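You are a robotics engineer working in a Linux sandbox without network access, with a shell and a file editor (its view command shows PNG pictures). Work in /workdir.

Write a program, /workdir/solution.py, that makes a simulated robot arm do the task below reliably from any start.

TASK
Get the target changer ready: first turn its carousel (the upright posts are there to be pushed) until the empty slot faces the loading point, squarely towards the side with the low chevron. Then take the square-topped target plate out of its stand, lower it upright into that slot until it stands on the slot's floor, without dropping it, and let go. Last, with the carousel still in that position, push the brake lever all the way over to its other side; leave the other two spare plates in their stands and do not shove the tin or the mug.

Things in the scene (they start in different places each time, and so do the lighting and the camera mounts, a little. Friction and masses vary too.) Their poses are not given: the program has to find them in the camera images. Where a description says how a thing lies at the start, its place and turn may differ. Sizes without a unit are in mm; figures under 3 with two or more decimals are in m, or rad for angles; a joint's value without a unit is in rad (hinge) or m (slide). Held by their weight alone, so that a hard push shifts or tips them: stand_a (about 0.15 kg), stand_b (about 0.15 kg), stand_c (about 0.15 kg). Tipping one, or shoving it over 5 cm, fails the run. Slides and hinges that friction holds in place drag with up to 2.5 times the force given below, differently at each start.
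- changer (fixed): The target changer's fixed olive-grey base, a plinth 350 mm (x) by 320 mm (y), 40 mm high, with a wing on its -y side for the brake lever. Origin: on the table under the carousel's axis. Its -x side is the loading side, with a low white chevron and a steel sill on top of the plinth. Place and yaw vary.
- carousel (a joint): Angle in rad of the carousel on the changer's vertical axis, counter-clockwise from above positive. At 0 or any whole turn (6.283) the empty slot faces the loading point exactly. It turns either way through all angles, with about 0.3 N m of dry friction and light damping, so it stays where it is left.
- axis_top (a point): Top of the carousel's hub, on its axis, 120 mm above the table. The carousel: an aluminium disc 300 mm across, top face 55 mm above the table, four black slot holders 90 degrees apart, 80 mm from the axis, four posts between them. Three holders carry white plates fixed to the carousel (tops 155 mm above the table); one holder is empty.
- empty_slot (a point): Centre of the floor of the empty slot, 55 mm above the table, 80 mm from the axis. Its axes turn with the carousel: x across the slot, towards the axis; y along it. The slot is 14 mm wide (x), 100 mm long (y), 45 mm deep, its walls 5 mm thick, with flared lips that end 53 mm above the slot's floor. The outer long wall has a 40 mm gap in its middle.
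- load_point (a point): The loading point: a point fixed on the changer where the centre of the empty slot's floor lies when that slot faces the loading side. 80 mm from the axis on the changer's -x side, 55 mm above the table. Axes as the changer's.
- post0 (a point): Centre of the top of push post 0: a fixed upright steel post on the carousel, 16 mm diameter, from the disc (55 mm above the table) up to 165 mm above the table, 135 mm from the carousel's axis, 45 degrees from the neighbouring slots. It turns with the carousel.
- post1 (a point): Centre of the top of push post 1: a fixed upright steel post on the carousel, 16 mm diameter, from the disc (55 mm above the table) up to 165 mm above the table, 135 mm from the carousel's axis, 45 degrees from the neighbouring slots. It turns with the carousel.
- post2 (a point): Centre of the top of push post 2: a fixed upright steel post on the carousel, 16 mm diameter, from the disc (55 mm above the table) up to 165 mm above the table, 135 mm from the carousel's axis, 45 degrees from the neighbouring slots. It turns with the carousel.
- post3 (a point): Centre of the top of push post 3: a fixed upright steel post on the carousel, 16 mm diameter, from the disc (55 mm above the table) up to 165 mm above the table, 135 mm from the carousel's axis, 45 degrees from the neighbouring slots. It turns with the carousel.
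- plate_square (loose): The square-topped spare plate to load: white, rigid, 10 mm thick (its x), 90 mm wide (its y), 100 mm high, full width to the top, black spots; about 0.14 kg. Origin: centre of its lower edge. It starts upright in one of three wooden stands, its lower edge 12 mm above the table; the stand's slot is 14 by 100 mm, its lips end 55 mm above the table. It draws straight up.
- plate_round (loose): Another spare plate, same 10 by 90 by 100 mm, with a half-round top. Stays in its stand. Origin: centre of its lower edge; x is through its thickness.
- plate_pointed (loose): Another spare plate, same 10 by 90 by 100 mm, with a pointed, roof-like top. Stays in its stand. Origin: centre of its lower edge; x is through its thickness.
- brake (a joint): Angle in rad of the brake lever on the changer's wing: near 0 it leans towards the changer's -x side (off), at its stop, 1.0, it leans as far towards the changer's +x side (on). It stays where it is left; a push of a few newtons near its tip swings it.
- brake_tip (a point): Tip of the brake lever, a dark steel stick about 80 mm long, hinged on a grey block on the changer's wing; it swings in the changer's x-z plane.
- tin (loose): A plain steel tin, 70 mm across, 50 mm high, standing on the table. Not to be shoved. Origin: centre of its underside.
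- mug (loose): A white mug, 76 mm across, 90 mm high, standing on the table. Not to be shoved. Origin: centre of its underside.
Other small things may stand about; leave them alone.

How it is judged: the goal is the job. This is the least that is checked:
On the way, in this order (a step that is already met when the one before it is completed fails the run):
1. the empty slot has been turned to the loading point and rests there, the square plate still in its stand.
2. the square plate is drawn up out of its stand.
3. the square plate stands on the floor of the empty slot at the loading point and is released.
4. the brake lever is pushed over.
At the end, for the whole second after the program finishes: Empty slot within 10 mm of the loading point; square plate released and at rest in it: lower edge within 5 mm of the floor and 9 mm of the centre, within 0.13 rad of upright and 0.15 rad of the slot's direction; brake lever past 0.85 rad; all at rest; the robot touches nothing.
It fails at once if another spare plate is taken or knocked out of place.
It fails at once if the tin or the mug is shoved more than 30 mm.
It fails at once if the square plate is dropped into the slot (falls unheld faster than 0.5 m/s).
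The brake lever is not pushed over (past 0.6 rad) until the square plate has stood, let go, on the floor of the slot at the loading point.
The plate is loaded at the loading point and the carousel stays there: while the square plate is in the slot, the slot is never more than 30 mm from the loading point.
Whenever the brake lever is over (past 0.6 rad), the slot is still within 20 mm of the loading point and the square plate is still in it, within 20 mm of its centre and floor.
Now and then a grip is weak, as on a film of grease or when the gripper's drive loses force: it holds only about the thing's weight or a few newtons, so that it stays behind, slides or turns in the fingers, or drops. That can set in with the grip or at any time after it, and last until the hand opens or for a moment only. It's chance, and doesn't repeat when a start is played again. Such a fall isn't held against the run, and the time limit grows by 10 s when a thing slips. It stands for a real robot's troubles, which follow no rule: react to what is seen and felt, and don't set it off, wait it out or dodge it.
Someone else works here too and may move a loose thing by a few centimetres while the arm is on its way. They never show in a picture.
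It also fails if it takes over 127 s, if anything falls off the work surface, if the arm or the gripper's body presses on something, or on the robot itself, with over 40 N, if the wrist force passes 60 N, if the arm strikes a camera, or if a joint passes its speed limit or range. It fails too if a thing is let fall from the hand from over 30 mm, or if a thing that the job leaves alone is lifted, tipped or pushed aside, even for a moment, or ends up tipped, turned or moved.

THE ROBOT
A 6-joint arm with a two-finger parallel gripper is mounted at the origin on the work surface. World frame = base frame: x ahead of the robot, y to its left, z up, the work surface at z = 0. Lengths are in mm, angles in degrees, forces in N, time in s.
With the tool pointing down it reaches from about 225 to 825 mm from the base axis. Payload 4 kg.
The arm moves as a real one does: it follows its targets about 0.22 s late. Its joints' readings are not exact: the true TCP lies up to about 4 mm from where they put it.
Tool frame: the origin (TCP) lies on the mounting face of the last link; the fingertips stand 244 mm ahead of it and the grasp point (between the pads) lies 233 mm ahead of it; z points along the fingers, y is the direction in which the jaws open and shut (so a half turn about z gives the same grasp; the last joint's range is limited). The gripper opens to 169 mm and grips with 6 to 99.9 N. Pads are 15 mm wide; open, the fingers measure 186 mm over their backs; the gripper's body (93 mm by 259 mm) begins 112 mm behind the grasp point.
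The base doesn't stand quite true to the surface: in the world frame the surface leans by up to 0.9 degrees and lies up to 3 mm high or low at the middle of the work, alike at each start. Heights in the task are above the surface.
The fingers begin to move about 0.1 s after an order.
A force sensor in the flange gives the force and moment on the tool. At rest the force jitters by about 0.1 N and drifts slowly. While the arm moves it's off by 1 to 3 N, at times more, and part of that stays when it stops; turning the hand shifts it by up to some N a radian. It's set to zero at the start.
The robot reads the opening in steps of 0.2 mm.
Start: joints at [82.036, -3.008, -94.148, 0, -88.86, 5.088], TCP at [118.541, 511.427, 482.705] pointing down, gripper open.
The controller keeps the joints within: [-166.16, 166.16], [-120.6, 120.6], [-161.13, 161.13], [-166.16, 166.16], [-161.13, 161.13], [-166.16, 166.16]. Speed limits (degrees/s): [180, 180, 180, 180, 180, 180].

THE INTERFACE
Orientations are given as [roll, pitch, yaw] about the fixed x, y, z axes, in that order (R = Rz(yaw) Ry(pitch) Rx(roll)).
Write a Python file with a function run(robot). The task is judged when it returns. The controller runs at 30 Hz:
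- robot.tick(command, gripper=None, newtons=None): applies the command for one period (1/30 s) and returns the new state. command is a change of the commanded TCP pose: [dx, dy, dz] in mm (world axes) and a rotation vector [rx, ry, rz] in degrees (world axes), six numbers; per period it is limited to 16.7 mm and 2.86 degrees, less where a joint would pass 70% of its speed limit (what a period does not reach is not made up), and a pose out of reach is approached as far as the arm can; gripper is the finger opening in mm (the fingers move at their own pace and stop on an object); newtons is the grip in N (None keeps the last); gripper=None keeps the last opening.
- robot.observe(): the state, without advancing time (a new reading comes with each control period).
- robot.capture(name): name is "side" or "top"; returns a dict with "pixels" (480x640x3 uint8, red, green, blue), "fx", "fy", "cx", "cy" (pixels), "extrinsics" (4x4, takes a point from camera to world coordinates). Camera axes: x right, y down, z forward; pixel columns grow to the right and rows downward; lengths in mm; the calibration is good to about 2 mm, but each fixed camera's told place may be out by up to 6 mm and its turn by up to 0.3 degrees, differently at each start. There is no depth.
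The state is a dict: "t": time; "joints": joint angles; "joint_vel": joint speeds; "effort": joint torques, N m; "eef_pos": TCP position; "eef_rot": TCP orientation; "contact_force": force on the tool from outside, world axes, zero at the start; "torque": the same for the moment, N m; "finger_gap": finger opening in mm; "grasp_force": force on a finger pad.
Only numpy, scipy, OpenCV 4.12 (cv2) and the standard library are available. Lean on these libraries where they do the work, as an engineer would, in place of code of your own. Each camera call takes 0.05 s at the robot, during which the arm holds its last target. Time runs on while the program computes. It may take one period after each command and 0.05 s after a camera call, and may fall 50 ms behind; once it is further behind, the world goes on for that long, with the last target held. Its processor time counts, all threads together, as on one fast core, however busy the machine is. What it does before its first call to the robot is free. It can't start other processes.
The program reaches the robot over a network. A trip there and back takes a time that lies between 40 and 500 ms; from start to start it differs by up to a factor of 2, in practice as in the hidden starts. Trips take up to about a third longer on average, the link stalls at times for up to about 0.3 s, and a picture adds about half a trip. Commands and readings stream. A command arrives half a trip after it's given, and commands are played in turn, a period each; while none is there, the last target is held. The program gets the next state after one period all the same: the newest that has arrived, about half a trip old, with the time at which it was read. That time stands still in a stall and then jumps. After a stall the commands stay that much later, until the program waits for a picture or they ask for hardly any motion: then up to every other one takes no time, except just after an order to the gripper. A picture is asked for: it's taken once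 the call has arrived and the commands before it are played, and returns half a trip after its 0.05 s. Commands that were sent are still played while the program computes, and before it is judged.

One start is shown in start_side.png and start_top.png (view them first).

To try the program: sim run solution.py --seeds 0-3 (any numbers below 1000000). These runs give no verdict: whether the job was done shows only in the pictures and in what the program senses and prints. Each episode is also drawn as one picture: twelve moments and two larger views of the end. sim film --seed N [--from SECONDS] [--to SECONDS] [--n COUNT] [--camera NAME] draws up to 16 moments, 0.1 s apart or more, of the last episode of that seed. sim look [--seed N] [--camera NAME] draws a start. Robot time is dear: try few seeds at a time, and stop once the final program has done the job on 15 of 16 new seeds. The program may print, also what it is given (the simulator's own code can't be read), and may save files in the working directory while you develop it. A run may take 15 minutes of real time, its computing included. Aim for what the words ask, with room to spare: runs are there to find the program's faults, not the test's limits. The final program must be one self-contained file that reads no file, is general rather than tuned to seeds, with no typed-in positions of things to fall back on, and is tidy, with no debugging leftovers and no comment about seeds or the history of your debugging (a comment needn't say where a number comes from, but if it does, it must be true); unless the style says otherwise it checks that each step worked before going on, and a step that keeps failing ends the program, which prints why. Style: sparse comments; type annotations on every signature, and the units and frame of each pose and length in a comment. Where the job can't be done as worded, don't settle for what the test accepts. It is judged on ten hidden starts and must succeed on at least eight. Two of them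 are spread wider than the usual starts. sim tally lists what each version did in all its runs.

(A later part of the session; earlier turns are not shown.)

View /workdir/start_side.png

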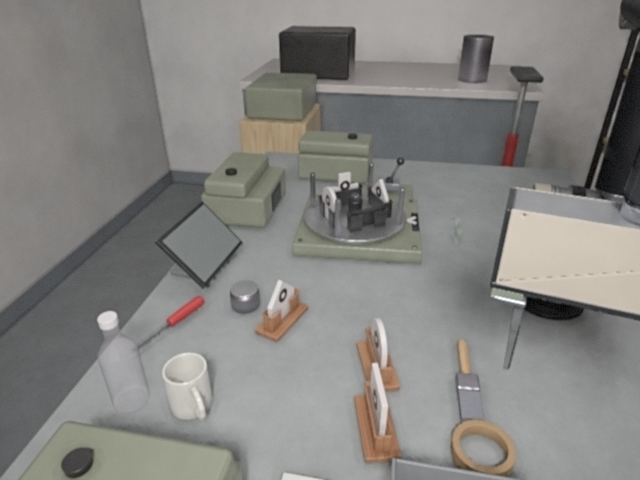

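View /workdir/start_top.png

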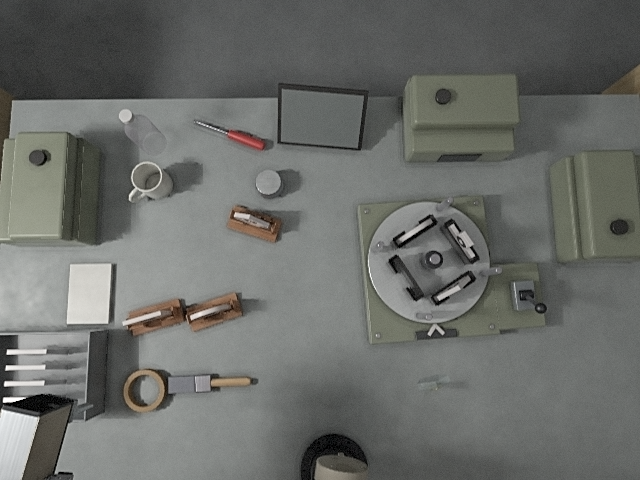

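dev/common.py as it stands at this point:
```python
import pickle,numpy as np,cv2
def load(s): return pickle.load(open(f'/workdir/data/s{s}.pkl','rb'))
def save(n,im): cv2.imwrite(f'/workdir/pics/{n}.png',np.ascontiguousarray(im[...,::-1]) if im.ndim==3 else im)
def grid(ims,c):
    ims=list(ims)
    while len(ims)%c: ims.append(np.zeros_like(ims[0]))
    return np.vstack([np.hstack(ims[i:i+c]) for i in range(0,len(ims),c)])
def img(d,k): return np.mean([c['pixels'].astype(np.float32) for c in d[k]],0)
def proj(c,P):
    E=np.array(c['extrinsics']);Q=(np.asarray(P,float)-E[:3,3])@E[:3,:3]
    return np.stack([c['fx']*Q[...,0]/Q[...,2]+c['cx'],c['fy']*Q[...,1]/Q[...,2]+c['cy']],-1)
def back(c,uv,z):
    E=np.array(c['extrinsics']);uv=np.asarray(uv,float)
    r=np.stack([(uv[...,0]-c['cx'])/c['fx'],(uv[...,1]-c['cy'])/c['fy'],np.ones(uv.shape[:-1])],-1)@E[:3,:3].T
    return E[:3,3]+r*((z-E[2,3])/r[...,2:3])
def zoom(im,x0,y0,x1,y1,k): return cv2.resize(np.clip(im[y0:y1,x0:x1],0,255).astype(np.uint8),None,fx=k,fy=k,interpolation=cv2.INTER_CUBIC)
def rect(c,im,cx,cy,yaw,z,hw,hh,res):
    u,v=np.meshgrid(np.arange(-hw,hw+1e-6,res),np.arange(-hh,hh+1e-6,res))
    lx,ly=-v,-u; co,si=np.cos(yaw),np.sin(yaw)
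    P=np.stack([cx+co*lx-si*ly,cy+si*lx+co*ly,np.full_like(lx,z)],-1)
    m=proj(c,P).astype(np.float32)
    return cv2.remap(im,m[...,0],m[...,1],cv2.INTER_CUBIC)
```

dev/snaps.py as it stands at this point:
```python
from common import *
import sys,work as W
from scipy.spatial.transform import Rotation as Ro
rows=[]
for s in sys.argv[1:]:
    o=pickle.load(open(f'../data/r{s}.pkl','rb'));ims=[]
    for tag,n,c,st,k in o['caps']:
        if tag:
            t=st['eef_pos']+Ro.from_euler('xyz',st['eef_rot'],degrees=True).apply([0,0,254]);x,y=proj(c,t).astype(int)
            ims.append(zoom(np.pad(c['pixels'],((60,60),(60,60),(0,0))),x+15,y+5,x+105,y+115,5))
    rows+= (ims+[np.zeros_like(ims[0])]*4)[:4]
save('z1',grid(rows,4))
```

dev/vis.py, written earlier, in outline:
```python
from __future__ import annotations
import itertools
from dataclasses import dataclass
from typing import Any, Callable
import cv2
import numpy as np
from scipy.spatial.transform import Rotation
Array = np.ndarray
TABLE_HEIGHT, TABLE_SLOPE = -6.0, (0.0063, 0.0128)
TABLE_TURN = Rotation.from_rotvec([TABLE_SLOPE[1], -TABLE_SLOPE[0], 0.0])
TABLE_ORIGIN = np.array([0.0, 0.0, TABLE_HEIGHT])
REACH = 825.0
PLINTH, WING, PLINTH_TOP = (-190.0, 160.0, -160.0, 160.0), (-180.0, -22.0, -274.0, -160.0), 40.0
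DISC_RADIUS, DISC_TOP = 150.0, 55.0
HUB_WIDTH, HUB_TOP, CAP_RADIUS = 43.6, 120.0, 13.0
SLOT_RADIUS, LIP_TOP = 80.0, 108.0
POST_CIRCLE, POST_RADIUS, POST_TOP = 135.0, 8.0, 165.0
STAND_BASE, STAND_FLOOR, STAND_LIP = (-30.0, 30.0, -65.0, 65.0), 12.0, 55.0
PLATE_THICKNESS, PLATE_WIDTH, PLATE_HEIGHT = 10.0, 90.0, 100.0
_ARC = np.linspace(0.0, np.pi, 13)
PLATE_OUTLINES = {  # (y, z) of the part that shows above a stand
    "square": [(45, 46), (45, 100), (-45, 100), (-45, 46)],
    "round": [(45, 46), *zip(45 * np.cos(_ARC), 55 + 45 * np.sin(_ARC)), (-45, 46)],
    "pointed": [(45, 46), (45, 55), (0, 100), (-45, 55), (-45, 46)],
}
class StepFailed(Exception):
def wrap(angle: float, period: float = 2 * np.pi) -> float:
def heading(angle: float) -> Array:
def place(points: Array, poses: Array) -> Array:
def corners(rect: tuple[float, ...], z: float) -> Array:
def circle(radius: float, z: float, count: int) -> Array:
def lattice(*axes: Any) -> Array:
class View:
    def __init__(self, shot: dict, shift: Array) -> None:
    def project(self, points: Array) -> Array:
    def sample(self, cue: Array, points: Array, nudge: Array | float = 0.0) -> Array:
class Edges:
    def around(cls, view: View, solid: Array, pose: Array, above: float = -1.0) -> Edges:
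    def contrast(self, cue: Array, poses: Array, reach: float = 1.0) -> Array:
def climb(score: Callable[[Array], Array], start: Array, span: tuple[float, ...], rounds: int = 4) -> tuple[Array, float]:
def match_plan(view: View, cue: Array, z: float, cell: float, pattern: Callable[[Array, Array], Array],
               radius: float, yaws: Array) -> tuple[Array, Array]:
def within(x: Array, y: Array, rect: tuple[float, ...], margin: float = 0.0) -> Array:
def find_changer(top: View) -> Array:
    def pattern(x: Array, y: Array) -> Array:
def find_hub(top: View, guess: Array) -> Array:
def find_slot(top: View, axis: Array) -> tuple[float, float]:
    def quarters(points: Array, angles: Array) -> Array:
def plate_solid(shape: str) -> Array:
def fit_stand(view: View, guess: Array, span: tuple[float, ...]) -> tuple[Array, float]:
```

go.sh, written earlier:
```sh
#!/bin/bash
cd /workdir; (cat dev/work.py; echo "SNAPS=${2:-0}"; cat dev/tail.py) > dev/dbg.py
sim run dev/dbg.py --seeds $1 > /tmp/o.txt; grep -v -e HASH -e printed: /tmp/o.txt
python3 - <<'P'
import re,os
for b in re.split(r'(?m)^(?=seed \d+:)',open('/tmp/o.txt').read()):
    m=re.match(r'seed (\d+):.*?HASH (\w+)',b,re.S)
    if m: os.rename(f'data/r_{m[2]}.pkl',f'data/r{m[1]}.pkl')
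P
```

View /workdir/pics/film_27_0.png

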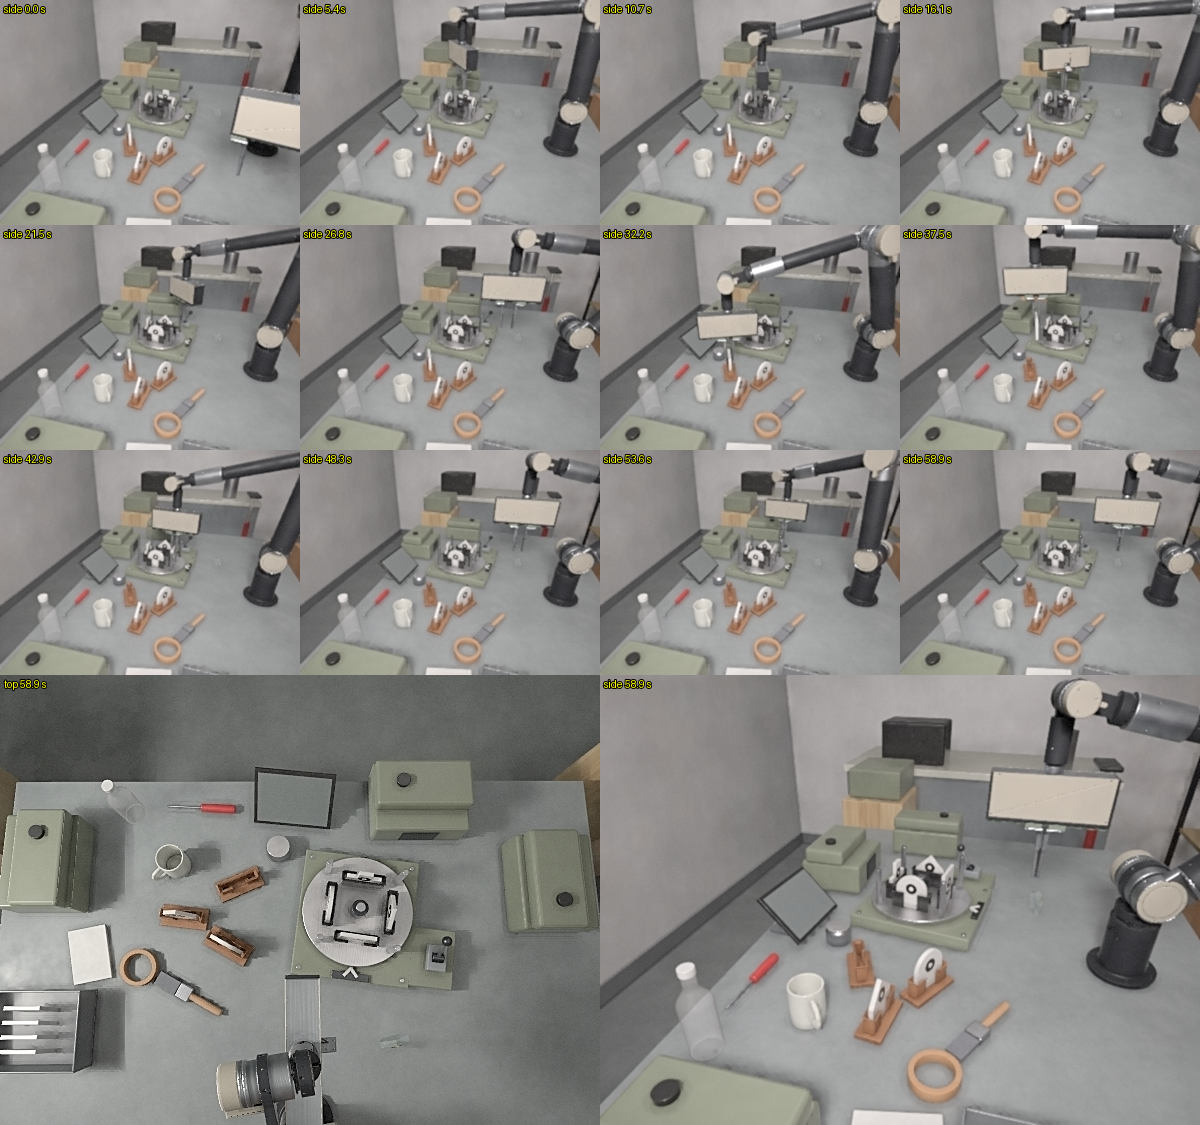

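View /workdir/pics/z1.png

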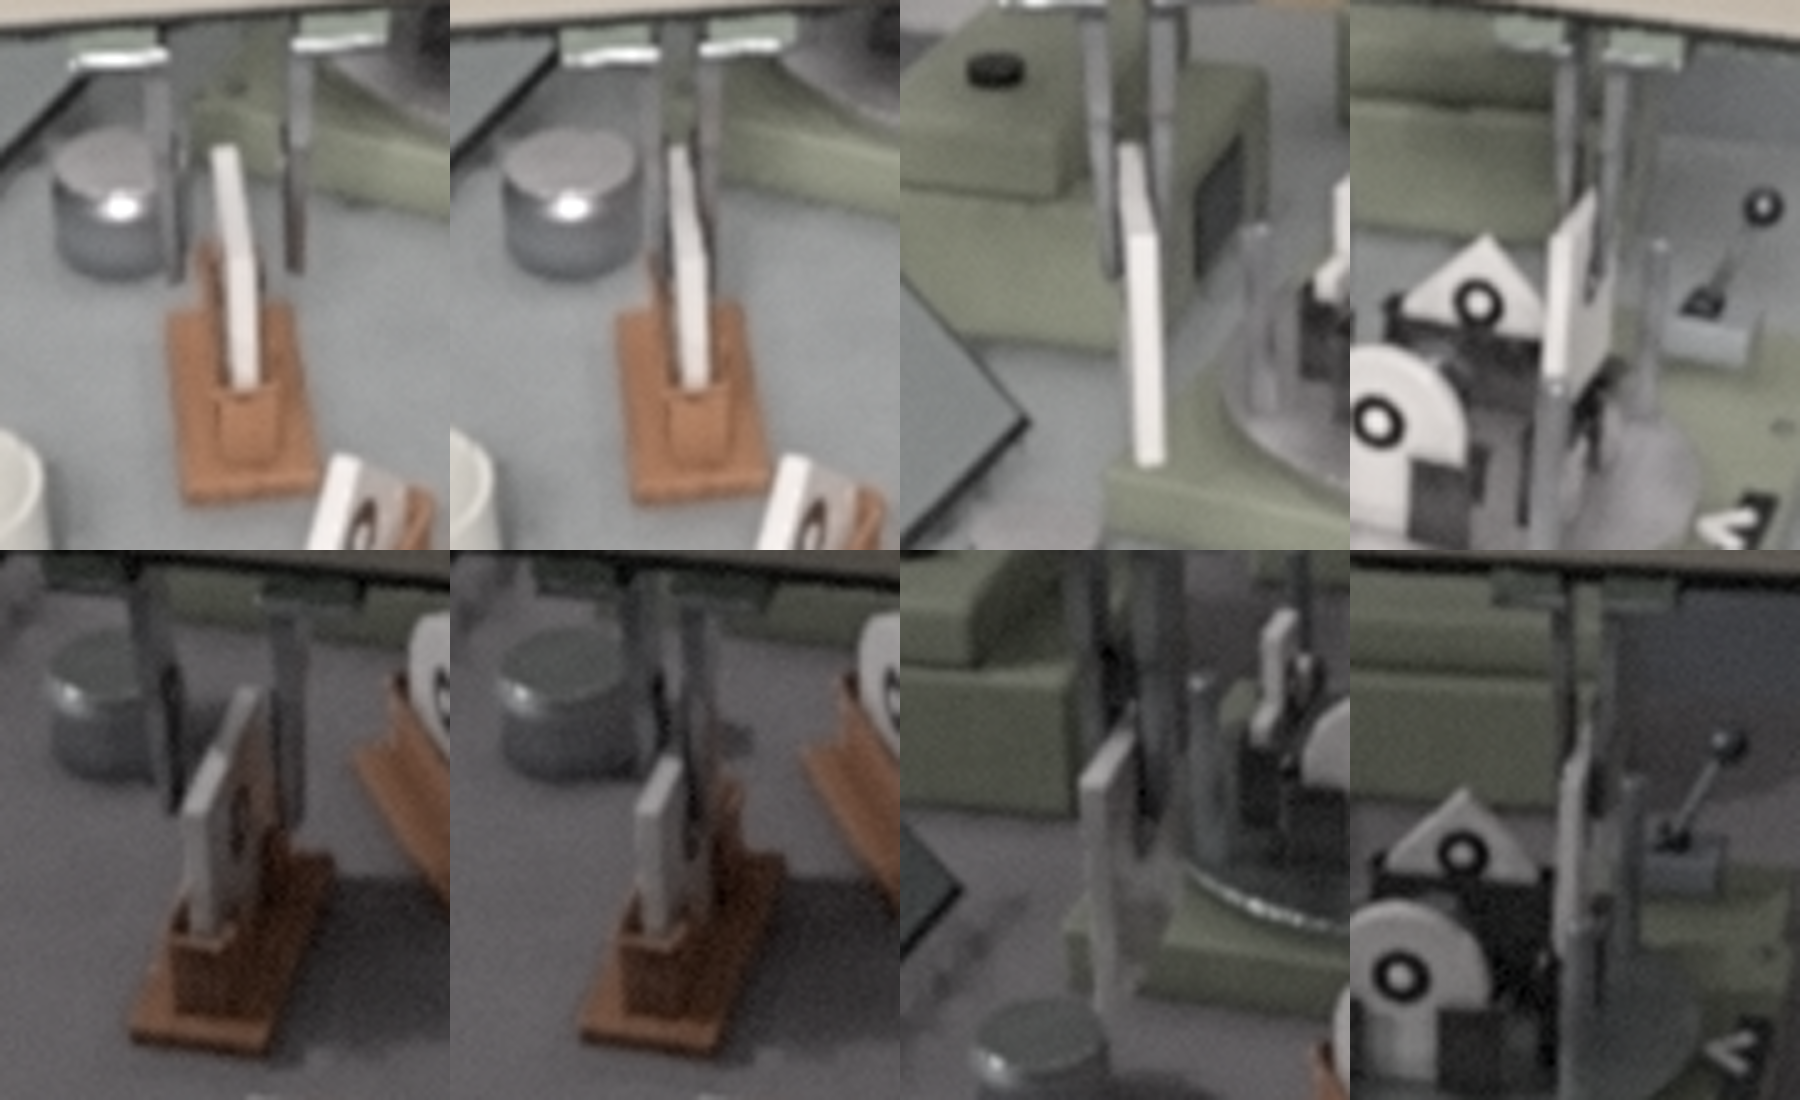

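```bash
cd /workdir/dev; ./go.sh 2-11 1 | grep -v drawn
```

```text
seed 2: ran (45.67 s, 0.62 s of it while the program computed)
  peaks (forces smoothed over 0.04 s; joint_speed as a share of its limit): {'wrist_N': 9.62, 'joint_speed': 0.42}
      0.0 slot err 151.41 1.0
      9.7 hub 43.82 -3.66 -3.77
     14.1 hub 43.82 6.4 6.51
     18.5 hub 43.82 0.04 0.15
     18.5 shift [-6.27 -4.03]
     28.7 push 151.41 [ 0.4  -0.4   0.28] [-0.7  -2.33 -0.44]
     32.0 slot err -1.19 0.71
     32.8 square [0.19, -0.18, -0.64] [547.39 228.75  -0.11] [547.6 227.2  -0.1] 0.91
     36.2 moved [0.16 0.4  0.04]
     40.2 grip 10.03 [ 0.06 -0.18  0.3 ]
    Stopped: the plate slipped out of the fingers.
seed 3: ran (60.53 s, 0.71 s of it while the program computed)
  peaks (forces smoothed over 0.04 s; joint_speed as a share of its limit): {'wrist_N': 8.51, 'joint_speed': 0.4}
      0.0 slot err 77.99 0.56
      9.0 hub 43.82 -0.68 -0.78
     13.5 hub 43.82 0.23 0.34
     13.5 shift [-0.85  0.12]
     21.5 push 77.99 [-0.2  -1.4   0.17] [-3.93 -0.74 -0.15]
     23.9 slot err -1.41 0.57
     24.5 square [0.19, -0.34, -0.73] [489.12 364.14   0.4 ] [489.96 364.4    0.4 ] 0.8
     28.0 moved [ 0.16  0.   -0.  ]
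     32.1 grip 9.81 [-0.77  0.3  -0.22]
     44.3 seat 1.0 [-0.28 -1.36  0.06] [0.23 0.09 0.08]
     45.4 seat -1.0 [-0.27 -1.38  1.23] [ 0.13 -0.11  7.6 ]
     48.2 check [-0.75  0.19  0.01] 0.92
     48.2 lever 0.93 0.06 0.0
     55.4 lever push 1.0 [-4.   -0.89 -0.61] [-8.13  1.71 -0.48]
     58.4 lever 0.95 1.0 0.0
     58.4 check [-0.75  0.19  0.01] 0.92
seed 4: ran (63.08 s, 0.68 s of it while the program computed)
  peaks (forces smoothed over 0.04 s; joint_speed as a share of its limit): {'wrist_N': 13.2, 'joint_speed': 0.4}
      0.0 slot err -129.33 0.92
     10.0 hub 46.43 4.38 5.8
     14.6 hub 43.82 3.95 4.06
     14.6 shift [ 5.77 -4.1 ]
     23.4 push -129.33 [ 0.26  2.21 -0.52] [4.97 7.72 0.09]
     26.0 slot err 0.67 0.57
     26.7 square [0.16, -0.49, -0.98] [553.03 251.48  -0.04] [553.56 251.96  -0.05] 0.81
     30.2 moved [ 0.    0.24 -0.  ]
     34.2 grip 9.81 [ 5.25  4.6  -0.  ]
     45.9 seat 1.0 [ 0.01 -0.03  0.14] [-0.09  0.12  0.11]
     46.9 seat -1.0 [-0.04 -0.04  1.34] [-0.6   0.49  7.83]
     49.6 check [-0.49  4.26 -0.01] 0.91
     49.6 lever 0.9 0.1 2.0
     56.7 lever push 1.0 [-2.63  0.31 -0.58] [-6.45  0.39 -1.93]
     57.7 lever push 4.0 [-5.52 -0.08 -0.59] [-10.98   2.     0.34]
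     60.8 lever 0.9 1.0 2.0
     60.8 check [-0.41  3.68 -0.01] 0.91
seed 5: ran (65.19 s, 0.69 s of it while the program computed)
  peaks (forces smoothed over 0.04 s; joint_speed as a share of its limit): {'wrist_N': 13.2, 'joint_speed': 0.39}
      0.0 slot err -111.26 1.11
     10.2 hub 43.82 3.34 3.45
     14.9 hub 43.82 3.32 3.43
     14.9 shift [ 2.19 -4.34]
     22.9 push -111.26 [-3.81  4.29 -1.72] [-5.16 -5.03  0.24]
     25.6 slot err -1.46 0.93
     26.4 square [0.31, -0.3, -0.75] [661.95 279.78   0.1 ] [662.04 279.84   0.08] 0.8
     30.3 moved [-0.16  0.6  -0.  ]
     34.6 grip 9.81 [ 3.03 -5.64  0.12]
     46.9 seat 1.0 [-0.02 -0.03  0.12] [ 0.19 -0.1  -0.09]
     47.9 seat -1.0 [-0.03 -0.04  1.42] [0.34 0.55 7.94]
     50.8 check [-0.49  2.93  0.01] 0.92
     50.8 lever 0.92 0.04 2.0
     58.5 lever push 1.0 [-3.94 -0.09 -0.37] [-7.44  2.08 -0.38]
     59.5 lever push 4.0 [-6.77 -0.37 -0.39] [-12.73   2.76   1.61]
     62.9 lever 0.97 0.98 3.0
     62.9 check [-0.41  3.06  0.01] 0.92
seed 6: ran (58.11 s, 0.55 s of it while the program computed)
  peaks (forces smoothed over 0.04 s; joint_speed as a share of its limit): {'wrist_N': 9.89, 'joint_speed': 0.39}
      0.0 slot err -90.38 0.78
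      8.9 hub 43.82 3.02 3.13
     13.5 hub 43.82 -0.65 -0.76
     13.5 shift [ 2.67 -1.79]
     20.7 push -90.38 [ 0.04  0.47 -0.15] [-6.93 -2.03 -2.64]
     23.6 slot err 0.82 0.54
     24.1 square [0.16, -0.32, -0.52] [378.1  370.53   0.37] [378.4  370.4    0.35] 0.8
     27.3 moved [ 0.   -0.24 -0.  ]
     31.1 grip 9.81 [-1.   -8.34  0.63]
     42.8 seat 1.0 [-0.16 -1.12  0.1 ] [ 0.57 -0.07  0.11]
     43.8 seat -1.0 [-0.22 -1.12  1.05] [ 0.47 -0.15  7.48]
     46.5 check [-0.71  2.13  0.02] 0.74
     46.5 lever 0.87 0.04 1.0
     53.2 lever push 1.0 [-4.03 -0.78 -0.28] [-9.71  1.68  2.18]
     56.1 lever 0.86 1.02 0.0
     56.1 check [-0.71  2.13  0.02] 0.73
seed 7: ran (60.53 s, 0.65 s of it while the program computed)
  peaks (forces smoothed over 0.04 s; joint_speed as a share of its limit): {'wrist_N': 10.08, 'joint_speed': 0.4}
      0.0 slot err -122.9 0.83
      9.3 hub 43.82 2.37 2.47
     13.9 hub 43.82 1.66 1.77
     13.9 shift [ 1.73 -2.51]
     22.4 push -122.9 [-2.56  3.7  -0.82] [-9.98  1.67  4.53]
     25.2 slot err -1.1 0.81
     25.8 square [0.2, -0.5, -0.95] [567.54 123.55   0.11] [569.76 122.16   0.11] 0.85
     28.9 moved [-0.16  0.   -0.  ]
     32.8 grip 9.81 [-3.99 -3.21  0.22]
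     43.6 seat 1.0 [-0.32 -1.18  0.08] [-0.42  0.26 -0.05]
     44.7 seat -1.0 [-0.27 -1.15  0.1 ] [-0.24 -0.3   2.78]
     45.7 seat -3.0 [-0.26 -0.93  0.05] [0.12 0.06 3.01]
     48.5 check [-0.21  1.25  0.01] 0.78
     48.5 lever 0.94 0.1 1.0
     55.4 lever push 1.0 [-4.36 -0.33 -0.54] [-9.08  3.24  0.97]
     58.4 lever 0.94 1.02 1.0
     58.4 check [-0.3   1.07  0.01] 0.79
seed 8: ran (59.03 s, 0.53 s of it while the program computed)
  peaks (forces smoothed over 0.04 s; joint_speed as a share of its limit): {'wrist_N': 9.14, 'joint_speed': 0.39}
      0.0 slot err 58.47 0.7
      9.1 hub 43.82 0.48 0.59
     13.4 hub 43.82 0.45 0.56
     13.4 shift [ 0.43 -0.69]
     19.8 push 58.47 [-2.91  1.48 -1.68] [-3.49  8.83  4.98]
     22.2 slot err -0.13 0.59
     22.9 square [0.13, -0.39, -0.48] [505.89 475.28   0.45] [507.44 474.96   0.44] 0.74
     26.8 moved [0.   0.08 0.  ]
     30.7 grip 9.81 [ 3.65 -0.88  0.35]
     43.1 seat 1.0 [-0.27 -1.42  0.08] [0.46 0.61 0.13]
     44.1 seat -1.0 [-0.24 -1.41  1.63] [-0.05  0.42  8.53]
     46.9 check [-0.13  0.99 -0.01] 0.88
     46.9 lever 0.97 0.02 1.0
     53.8 lever push 1.0 [-3.8  -0.85 -0.34] [-8.36  2.3   1.81]
     56.9 lever 0.97 1.0 1.0
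     56.9 check [-0.13  0.99 -0.01] 0.88
seed 9: ran (64.79 s, 0.48 s of it while the program computed)
  peaks (forces smoothed over 0.04 s; joint_speed as a share of its limit): {'wrist_N': 12.99, 'joint_speed': 0.4}
      0.0 slot err 94.03 0.4
      9.1 hub 43.6 -0.1 -0.1
     13.6 hub 43.82 7.83 7.94
     18.3 hub 43.82 0.07 0.18
     18.3 shift [-5.5  -5.73]
     25.6 push 94.03 [ 0.25 -0.16  0.4 ] [0.63 4.75 2.97]
     27.8 slot err -1.57 0.83
     28.6 square [0.26, -0.4, -0.51] [568.55 238.04  -0.14] [568.76 237.24  -0.15] 0.91
     31.8 moved [-0.32  0.72  0.01]
     35.9 grip 9.81 [-0.32 -0.12 -0.16]
     47.5 seat 1.0 [-0.11 -1.4   0.11] [0.44 0.02 0.45]
     48.5 seat -1.0 [-0.12 -1.41  1.29] [0.23 0.31 8.29]
     51.3 check [-0.13  2.32 -0.01] 0.91
     51.3 lever 0.92 0.04 1.0
     58.5 lever push 1.0 [-2.55 -0.78 -0.22] [-6.    3.42  1.48]
     59.5 lever push 4.0 [-5.36 -0.95 -0.25] [-11.91   4.01   4.09]
     62.6 lever 0.97 1.02 1.0
     62.6 check [-0.13  2.32 -0.01] 0.91
seed 10: ran (59.85 s, 0.62 s of it while the program computed)
  peaks (forces smoothed over 0.04 s; joint_speed as a share of its limit): {'wrist_N': 13.16, 'joint_speed': 0.39}
      0.0 slot err 176.8 0.81
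      9.0 hub 43.82 3.38 3.49
     13.4 hub 43.82 0.57 0.68
     13.4 shift [ 1.62 -3.16]
     23.5 push 176.8 [-2.54 -4.07 -0.37] [-2.23 -6.41 -3.36]
     26.3 slot err 0.8 0.63
     27.0 square [0.12, -0.44, -0.71] [554.67 311.14   0.37] [555.2  312.4    0.36] 0.76
     30.6 moved [1. 1. 0.]
     34.5 grip 9.81 [-0.27 -1.3   0.22]
     45.1 seat 1.0 [ 0.15 -0.21  0.12] [0.1  0.15 0.19]
     46.1 seat -1.0 [ 0.29 -0.25  1.42] [-1.87  0.25  8.95]
     48.8 check [0.53 1.28 0.  ] 0.88
     48.8 lever 0.85 0.02 2.0
     55.2 lever push 1.0 [-3.43  0.82 -0.32] [-11.78   3.32   5.18]
     57.7 lever 0.91 1.0 2.0
     57.7 check [0.53 1.28 0.  ] 0.88
seed 11: ran (66.13 s, 0.61 s of it while the program computed)
  peaks (forces smoothed over 0.04 s; joint_speed as a share of its limit): {'wrist_N': 13.56, 'joint_speed': 0.39}
      0.0 slot err -99.06 0.87
     10.6 hub 49.7 4.55 7.6
     15.6 hub 43.82 0.25 0.36
     15.6 shift [ 6.89 -3.23]
     23.5 push -99.06 [-2.39  2.63 -1.2 ] [-4.79  3.04  1.64]
     26.2 slot err -0.86 1.06
     27.1 square [0.21, -0.35, -0.6] [552.52 343.49   0.46] [551.4  342.16   0.45] 0.7
     31.0 moved [-0.24  0.    0.01]
     35.9 grip 9.81 [-0.73  3.76  0.68]
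     48.7 seat 1.0 [-0.05 -0.06  0.17] [-0.21  0.33  0.19]
     49.7 seat -1.0 [-0.05 -0.07  1.28] [0.02 0.47 6.18]
     52.9 check [ 0.17 -0.06  0.  ] 0.92
     52.9 lever 0.88 0.1 2.0
     60.3 lever push 1.0 [-5.19 -0.91 -0.54] [-9.5   1.39  0.68]
     63.4 lever 0.94 0.98 2.0
     63.4 check [ 0.17 -0.06  0.  ] 0.92
10 run
```

```bash
cd /workdir/dev; cat > lg.py <<'E'
from common import *
import sys
from scipy.spatial.transform import Rotation as Ro
np.set_printoptions(precision=2,suppress=True,linewidth=200)
o=pickle.load(open(f'../data/r{sys.argv[1]}.pkl','rb'));a,b,k=map(float,sys.argv[2:5]);l=-9
for s in o['log']:
    if a<=s['t']<=b and s['t']>=l+k:
        l=s['t'];print(round(s['t'],2),s['eef_pos']+Ro.from_euler('xyz',s['eef_rot'],degrees=True).apply([0,0,244]),s['contact_force'],s['torque'],round(s['finger_gap'],1),round(s['grasp_force'],1))
E
python3 lg.py 2 39 46 .15; echo; python3 lg.py 7 31.5 46 .3; echo; python3 lg.py 3 3.6 8 .1; python3 snaps.py 2 7; cd ..; sim film --seed 2 --from 40 --to 45 --n 12
```

View /workdir/pics/z1.png

```text
39.31 [546.92 227.63  75.39] [0.01 0.35 0.45] [-0.03  0.01  0.  ] 44.0 0.0
39.46 [546.92 227.63  75.39] [0.07 0.11 0.05] [-0.02  0.01 -0.01] 44.0 0.0
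39.61 [546.91 227.63  75.37] [0.18 0.19 0.26] [-0.03  0.01 -0.  ] 44.0 0.0
39.77 [546.92 227.63  75.39] [0.25 0.1  0.28] [-0.02  0.02  0.  ] 39.9 0.0
39.98 [546.91 227.68  75.37] [ 0.21 -0.08  0.34] [0.   0.02 0.  ] 9.8 15.0
40.13 [546.91 227.68  75.36] [-0.08 -0.07  0.28] [-0.06  0.01  0.  ] 10.0 3.6
40.88 [546.93 227.65  75.37] [ 0.03 -0.17  0.19] [-0.04  0.01  0.  ] 10.0 2.7
41.08 [546.92 227.67  75.37] [-0.16 -0.19  0.43] [-0.03  0.01  0.01] 10.0 2.7
41.23 [546.93 227.68  75.37] [-0.13  0.    0.33] [-0.04  0.02  0.  ] 10.0 2.7
41.39 [546.91 227.68  75.37] [0.08 0.02 0.24] [-0.04  0.    0.  ] 10.0 2.7
41.54 [546.34 227.4   75.4 ] [ 1.39 -0.08  0.08] [ 0.05 -0.17 -0.01] 10.0 2.7
41.7 [545.25 226.86  81.68] [ 0.41  0.14 -0.83] [-0.02  0.01  0.01] 10.0 2.7
41.85 [545.35 226.94  94.46] [-0.34  0.22 -1.06] [-0.01  0.06  0.01] 10.0 2.7
42.0 [545.86 227.24 107.89] [-0.26  0.2   0.3 ] [-0.01  0.03  0.  ] 9.8 2.7
42.16 [546.45 227.53 119.01] [ 0.32 -0.29  0.29] [-0.02  0.01  0.01] 0.7 0.0
42.33 [546.29 227.47 125.49] [ 0.11 -0.19 -0.21] [-0.02  0.    0.01] 0.4 0.0
42.5 [546.1  227.07 140.32] [ 0.35 -0.19 -1.21] [-0.02  0.01  0.01] 0.4 0.0
42.66 [546.87 227.09 162.47] [ 0.02 -1.04 -1.29] [-0.02  0.03 -0.01] 0.4 0.0
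42.83 [546.93 226.71 192.08] [ 0.14 -0.02 -0.41] [-0.02  0.04  0.  ] 0.4 0.0
42.98 [547.04 226.53 220.01] [ 0.16 -0.26  0.1 ] [-0.02  0.03 -0.  ] 0.4 0.0
43.13 [546.74 226.13 241.85] [ 0.16 -0.16  1.62] [-0.02  0.03 -0.01] 0.4 0.0
43.28 [546.15 225.73 251.74] [-0.09 -0.23  0.54] [-0.02  0.03 -0.01] 0.4 0.0
43.43 [545.73 225.5  254.31] [ 0.47  0.1  -0.05] [-0.03  0.02  0.01] 0.4 0.0

31.91 [566.7  121.56  74.13] [-3.75 -3.04 -0.04] [-0.1   0.11 -0.07] 44.0 0.0
32.27 [566.72 121.55  74.15] [-3.71 -3.27  0.17] [-0.09  0.11 -0.07] 44.0 0.0
32.57 [566.64 121.57  74.  ] [-4.19 -3.36 -0.02] [-0.11  0.09 -0.07] 9.8 14.9
33.38 [566.67 121.59  74.  ] [-4.15 -2.9   0.02] [-0.11  0.11 -0.06] 9.8 15.0
33.68 [566.69 121.59  74.  ] [-4.21 -3.07  0.05] [-0.1   0.12 -0.07] 9.8 15.0
33.98 [565.07 121.13  74.19] [-4.06 -2.78 -2.67] [-0.07  0.03 -0.02] 9.8 15.0
34.31 [566.06 121.47  95.84] [-3.93 -3.08 -2.28] [-0.1   0.1  -0.06] 9.8 15.0
34.66 [566.45 121.65 120.58] [-4.03 -3.29 -1.44] [-0.09  0.11 -0.06] 9.8 15.0
34.98 [566.   120.9  144.75] [-3.61 -3.19 -1.57] [-0.09  0.1  -0.06] 9.8 15.0
35.27 [566.49 120.37 199.89] [-3.91 -3.84 -1.72] [-0.1   0.11 -0.07] 9.8 15.0
35.58 [566.11 119.77 245.94] [-4.12 -2.81 -0.84] [-0.1   0.11 -0.07] 9.8 15.0
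35.91 [565.39 119.34 253.57] [-4.2  -3.51 -1.61] [-0.11  0.1  -0.06] 9.8 15.0
36.69 [565.59 119.21 254.22] [-4.12 -3.31 -1.77] [-0.1   0.12 -0.06] 9.8 15.0
37.02 [565.56 119.24 254.22] [-4.15 -3.46 -1.65] [-0.09  0.11 -0.07] 9.8 15.0
37.33 [565.5  115.27 255.39] [-3.67 -1.83 -0.97] [-0.01  0.06 -0.07] 9.8 15.0
37.62 [554.13  80.78 254.08] [-4.57 -2.21 -1.19] [-0.04  0.1  -0.07] 9.8 15.0
37.92 [535.88  18.58 253.28] [-4.06 -2.47  0.12] [-0.05  0.1  -0.07] 9.8 15.0
38.23 [513.62 -57.61 252.29] [-4.44 -1.64 -1.25] [-0.1   0.12 -0.07] 9.8 15.0
38.56 [ 490.92 -131.92  251.21] [-3.59 -2.91 -1.86] [-0.1   0.13 -0.06] 9.8 15.0
38.86 [ 476.11 -175.85  250.77] [-4.7  -2.92 -0.92] [-0.16  0.16 -0.07] 9.8 15.0
39.17 [ 473.32 -184.55  241.15] [-3.99 -2.68  0.26] [-0.11  0.12 -0.06] 9.8 15.0
39.5 [ 474.05 -183.43  199.32] [-4.1  -2.6  -2.17] [-0.1   0.11 -0.06] 9.8 15.0
39.82 [ 473.71 -184.04  177.5 ] [-4.4  -3.02 -1.5 ] [-0.1   0.11 -0.07] 9.8 15.0
40.12 [ 473.76 -184.24  175.9 ] [-4.22 -2.62 -1.31] [-0.09  0.12 -0.06] 9.8 15.0
40.85 [ 473.63 -184.35  175.64] [-4.37 -2.78 -1.19] [-0.08  0.11 -0.07] 9.8 15.0
41.15 [ 473.59 -184.38  175.66] [-4.35 -2.75 -1.09] [-0.09  0.12 -0.07] 9.8 15.0
41.47 [ 473.63 -184.4   173.87] [-4.26 -2.83 -1.33] [-0.09  0.13 -0.05] 9.8 15.0
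41.77 [ 473.62 -184.44  165.16] [-4.07 -2.74 -1.84] [-0.09  0.11 -0.07] 9.8 15.0
42.1 [ 473.67 -184.43  151.8 ] [-4.22 -2.55 -1.06] [-0.1   0.11 -0.07] 9.8 15.0
42.42 [ 473.85 -184.02  137.01] [-4.81 -2.93 -1.27] [-0.09  0.13 -0.07] 9.8 15.0
42.75 [ 473.91 -183.75  122.71] [-3.99 -2.59 -1.41] [-0.09  0.12 -0.06] 9.8 15.0
43.08 [ 473.94 -183.66  114.79] [-4.42 -2.47 -1.19] [-0.1   0.12 -0.06] 9.8 15.0
43.6 [ 474.01 -183.69  113.72] [-4.75 -2.49 -1.3 ] [-0.1   0.12 -0.08] 9.8 15.0
43.92 [ 473.99 -183.67  113.68] [-4.74 -2.58 -1.2 ] [-0.09  0.13 -0.07] 9.8 15.0
44.23 [ 474.06 -183.7   113.16] [-4.63 -2.75  1.89] [-0.06  0.13 -0.06] 9.8 15.0
44.54 [ 474.03 -183.72  111.99] [-4.2  -2.56  1.69] [-0.1   0.11 -0.07] 9.8 15.0
44.87 [ 474.06 -183.62  111.69] [-4.42 -3.05  1.84] [-0.15  0.14 -0.07] 9.8 15.0
45.17 [ 474.06 -183.57  111.62] [-4.42 -3.16  1.55] [-0.17  0.13 -0.06] 9.8 15.0
45.47 [ 474.1  -183.37  110.13] [-4.55 -3.03  1.98] [-0.11  0.11 -0.06] 9.8 15.0
45.77 [ 474.08 -183.37  109.68] [-4.2  -2.61  1.6 ] [-0.09  0.11 -0.06] 9.8 15.0

3.61 [403.49  13.37 207.16] [-0.32 -0.14 -0.39] [-0.02  0.01  0.01] 78.0 0.0
3.73 [421.32 -19.2  205.33] [ 0.41 -0.88  0.47] [-0.04  0.01  0.01] 78.0 0.0
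3.85 [437.15 -47.4  203.69] [-0.27 -0.94 -0.43] [-0.05  0.01  0.  ] 78.0 0.0
3.97 [452.06 -73.98 202.12] [ 0.17 -0.58  0.19] [-0.03  0.01  0.  ] 78.0 0.0
4.08 [464.92 -96.94 200.74] [-0.3  -0.85 -0.17] [-0.05  0.   -0.  ] 78.0 0.0
4.2 [ 478.45 -121.11  199.25] [ 1.6  -0.48 -0.42] [-0.04 -0.01 -0.  ] 78.0 0.0
4.32 [ 489.66 -141.11  198.03] [ 0.69 -0.84 -0.4 ] [-0.06  0.01 -0.01] 78.0 0.0
4.42 [ 498.05 -156.09  197.08] [ 0.17 -0.33 -0.33] [-0.07  0.02 -0.01] 78.0 0.0
4.53 [ 507.36 -170.21  196.46] [-0.24 -0.51 -0.78] [-0.06 -0.01 -0.01] 78.0 0.0
4.68 [ 516.71 -183.5   195.79] [ 0.56 -0.87 -0.3 ] [-0.07  0.   -0.01] 78.0 0.0
4.81 [ 521.44 -190.24  195.28] [ 0.49 -0.42 -0.47] [-0.06 -0.   -0.01] 78.0 0.0
4.91 [ 523.35 -192.84  195.1 ] [-0.12 -0.13 -0.62] [-0.05  0.01 -0.01] 78.0 0.0
5.03 [ 524.34 -193.85  195.04] [ 0.15 -0.66 -0.72] [-0.05  0.02 -0.  ] 78.0 0.0
5.12 [ 524.99 -193.41  195.1 ] [ 0.44 -0.58 -0.46] [-0.05  0.03 -0.01] 78.0 0.0
5.25 [ 525.29 -193.2   195.08] [ 0.13 -0.13 -0.72] [-0.01  0.02 -0.  ] 78.0 0.0
5.37 [ 525.14 -193.77  195.06] [ 0.34 -0.19 -0.39] [-0.02  0.03  0.  ] 78.0 0.0
5.47 [ 525.03 -194.16  195.06] [ 0.18 -0.25 -0.53] [-0.03  0.02 -0.02] 78.0 0.0
5.58 [ 524.91 -194.46  195.05] [ 0.28 -0.4  -0.52] [-0.03  0.02 -0.01] 78.0 0.0
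5.68 [ 524.86 -194.62  195.02] [ 0.36 -0.36 -0.55] [-0.04  0.02 -0.01] 78.0 0.0
5.81 [ 524.87 -194.94  194.88] [ 0.5  -0.5   0.02] [-0.03  0.01 -0.02] 78.0 0.0
5.92 [ 525.26 -195.35  193.57] [-0.34 -0.13  0.62] [-0.03  0.04 -0.01] 78.0 0.0
6.04 [ 526.46 -195.55  186.11] [-0.06 -0.83  1.13] [-0.02  0.   -0.  ] 78.0 0.0
6.14 [ 526.26 -195.31  174.56] [ 0.18 -1.18  0.31] [-0.02  0.02 -0.01] 78.0 0.0
6.25 [ 525.45 -194.98  159.14] [-0.15 -0.26  0.4 ] [-0.03  0.01 -0.01] 78.0 0.0
6.36 [ 524.87 -194.79  142.41] [ 0.35  0.2  -0.63] [-0.02  0.01 -0.  ] 78.0 0.0
6.46 [ 524.48 -194.64  127.2 ] [ 0.68 -0.74 -0.31] [-0.03  0.01 -0.  ] 78.0 0.0
6.58 [ 524.08 -194.51  111.43] [ 0.17 -0.26 -0.42] [-0.03  0.02 -0.01] 78.0 0.0
6.7 [ 523.84 -194.25   99.29] [ 0.02 -0.12 -0.92] [-0.03  0.01 -0.  ] 78.0 0.0
6.83 [ 523.9  -194.02   93.65] [-0.16 -0.63 -1.01] [-0.02  0.03 -0.01] 78.0 0.0
6.93 [ 524.11 -193.9    92.02] [ 0.21 -0.37 -0.23] [-0.03  0.01 -0.02] 78.0 0.0
7.04 [ 524.2  -193.75   91.42] [-0.04 -0.89 -0.25] [-0.03  0.02 -0.01] 78.0 0.0
7.17 [ 524.19 -193.67   91.13] [ 0.03 -0.86 -0.18] [-0.03  0.02 -0.  ] 78.0 0.0
7.28 [ 524.17 -193.65   91.  ] [-0.06 -0.57 -0.23] [-0.03  0.02 -0.02] 78.0 0.0
7.41 [ 524.12 -193.63   90.9 ] [ 0.13 -0.57 -0.37] [-0.02  0.01 -0.02] 78.0 0.0
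7.51 [ 524.09 -193.63   90.87] [-0.1  -0.87 -0.53] [-0.04  0.03 -0.  ] 78.0 0.0
7.62 [ 524.06 -193.63   90.81] [ 0.03 -0.82 -0.09] [-0.04  0.02 -0.01] 78.0 0.0
7.72 [ 524.06 -193.61   90.81] [-0.23 -0.97 -0.28] [-0.03  0.02 -0.01] 78.0 0.0
7.83 [ 524.07 -193.62   90.81] [-0.02 -0.71 -0.09] [-0.02  0.02 -0.01] 78.0 0.0
7.92 [ 524.05 -193.63   90.79] [ 0.02 -1.07 -0.17] [-0.03  0.02 -0.  ] 62.3 0.0
picture: /workdir/pics/part_0_2.png
```

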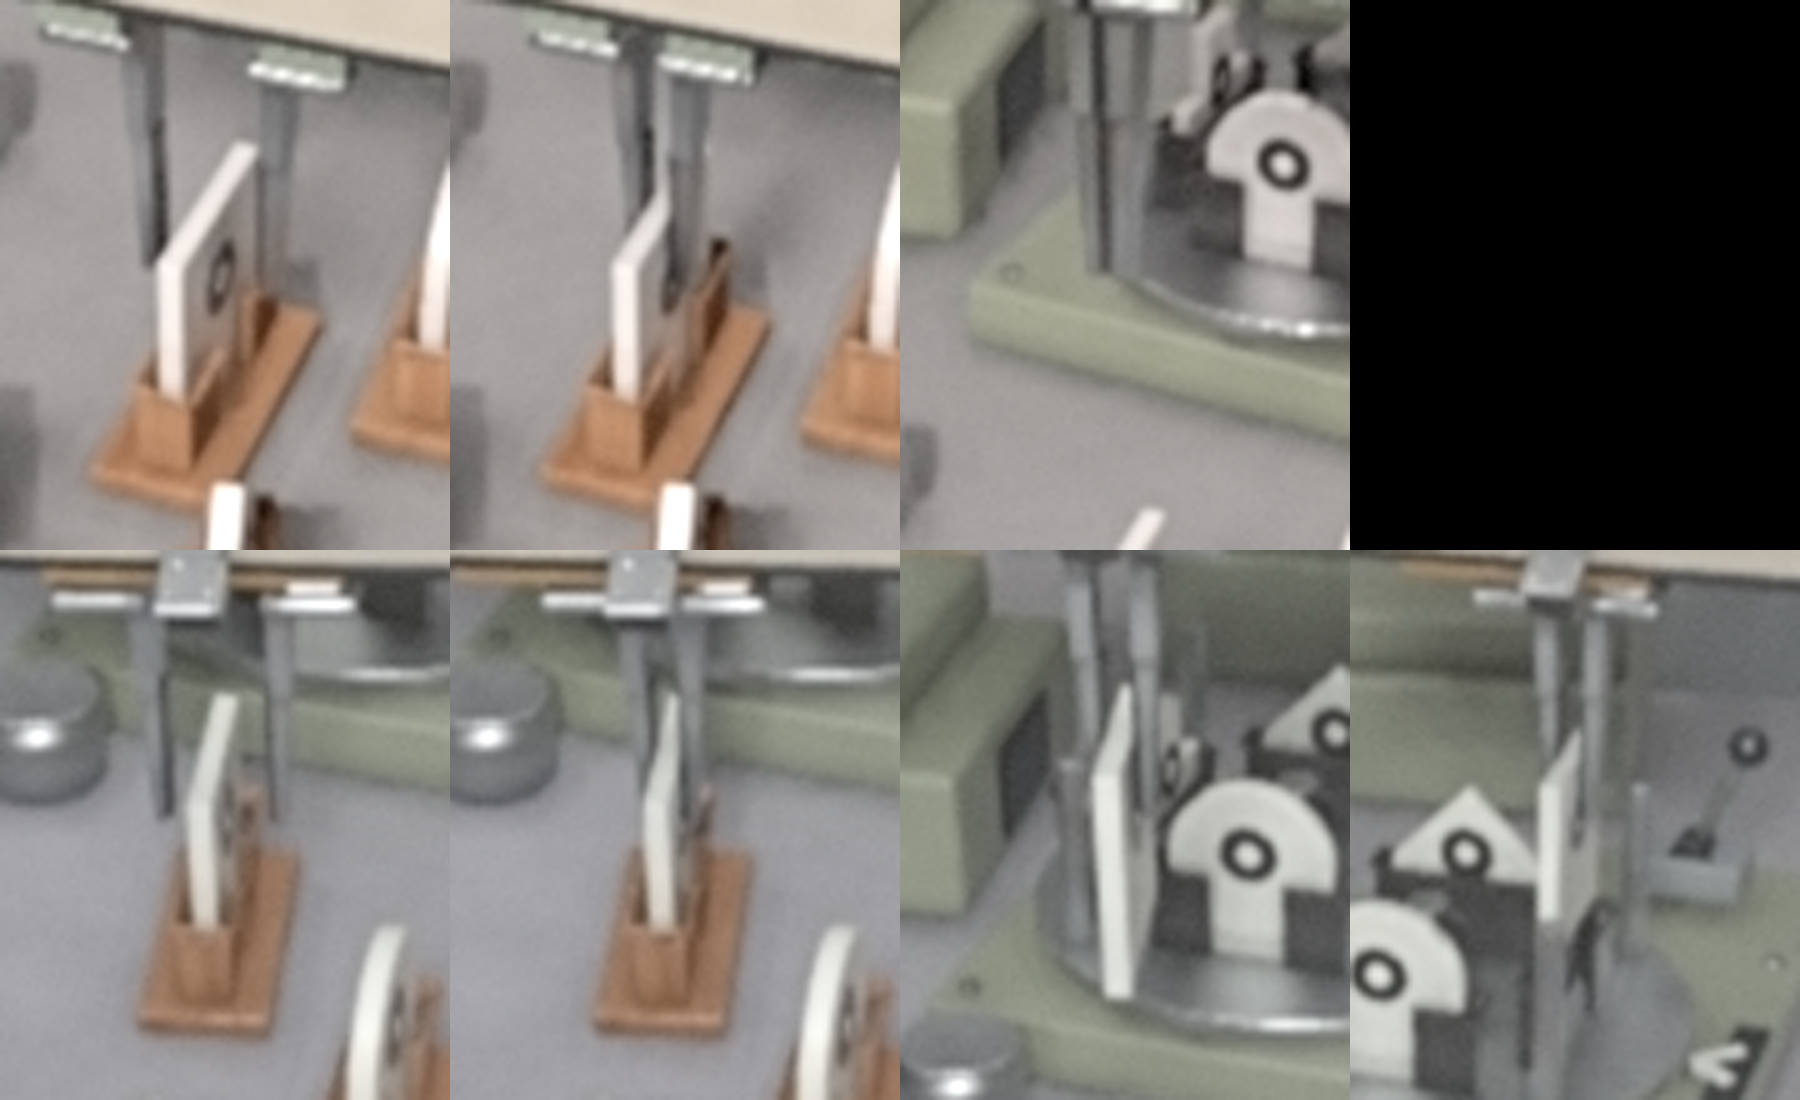

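```bash
cd /workdir/dev; cat > mv.py <<'E'
from common import *
from vis import *
import sys
np.set_printoptions(precision=1,suppress=True,linewidth=200)
ims=[]
for s in sys.argv[1:]:
    o=pickle.load(open(f'../data/r{s}.pkl','rb'));T=[c for c in o['caps'] if c[1]=='top']
    st=[np.array(find_stands(View(c[2],np.zeros(2)))) for c in T]
    out=[]
    for a,b in zip(st,st[1:]):
        out.append(np.array([np.linalg.norm(b[:,:2]-p[:2],axis=1).min() for p in a]))
    L=[x for x in o['log'] if abs(x['finger_gap']-10)<1 and x['t']>T[1][3]['t']+3]
    print(s,*out,'grasp',np.percentile([x['grasp_force'] for x in L],[10,50]) if L else '')
    a,b=[c[2]['pixels'][80:400,80:560].mean(-1) for c in (T[0],T[-1])]
    ims.append(cv2.resize(np.dstack([a,b,b]).astype(np.uint8),None,fx=.8,fy=.8))
save('z1',grid(ims,4))
E
python3 mv.py 0 1 2 3 4 5 6 7 8 9 10 11
```

View /workdir/pics/z1.png

```text
0 [0.2 0.  0. ] [0.  0.2 1.1] [0.2 0.  0. ] grasp [15. 15.]
1 [0.  0.  0.1] [0.1 0.3 3. ] [0.  0.  0.2] grasp [15. 15.]
2 [0.6 0.2 0.2] grasp [2.7 2.7]
3 [0.  0.2 0.1] [0.2 0.3 6.6] [0.  0.2 0. ] grasp [15. 15.]
4 [0. 0. 0.] [0.  1.  0.2] [0.2 0.1 0.2] grasp [15. 15.]
5 [0.2 1.2 0.2] [0.1 0.  3. ] [0.2 0.2 0. ] grasp [15. 15.]
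6 [0.6 0.2 0. ] [7.3 0.2 0.2] [0.3 0.2 0.2] grasp [15. 15.]
7 [0.1 0.2 0. ] [0.2 0.1 5.1] [0.2 0.2 0.3] grasp [15. 15.]
8 [0.2 0.  0.2] [0.2 3.7 0.4] [0.  0.3 0.2] grasp [15. 15.]
9 [0.4 0.7 0.4] [0.  0.  1.5] [0.2 0.2 0. ] grasp [15. 15.]
10 [0.2 0.  0. ] [0.1 0.  2.2] [0.1 0.1 0. ] grasp [15. 15.]
11 [0.7 0.1 0.3] [0.2 0.2 5.2] [0.  0.  0.2] grasp [15. 15.]
```

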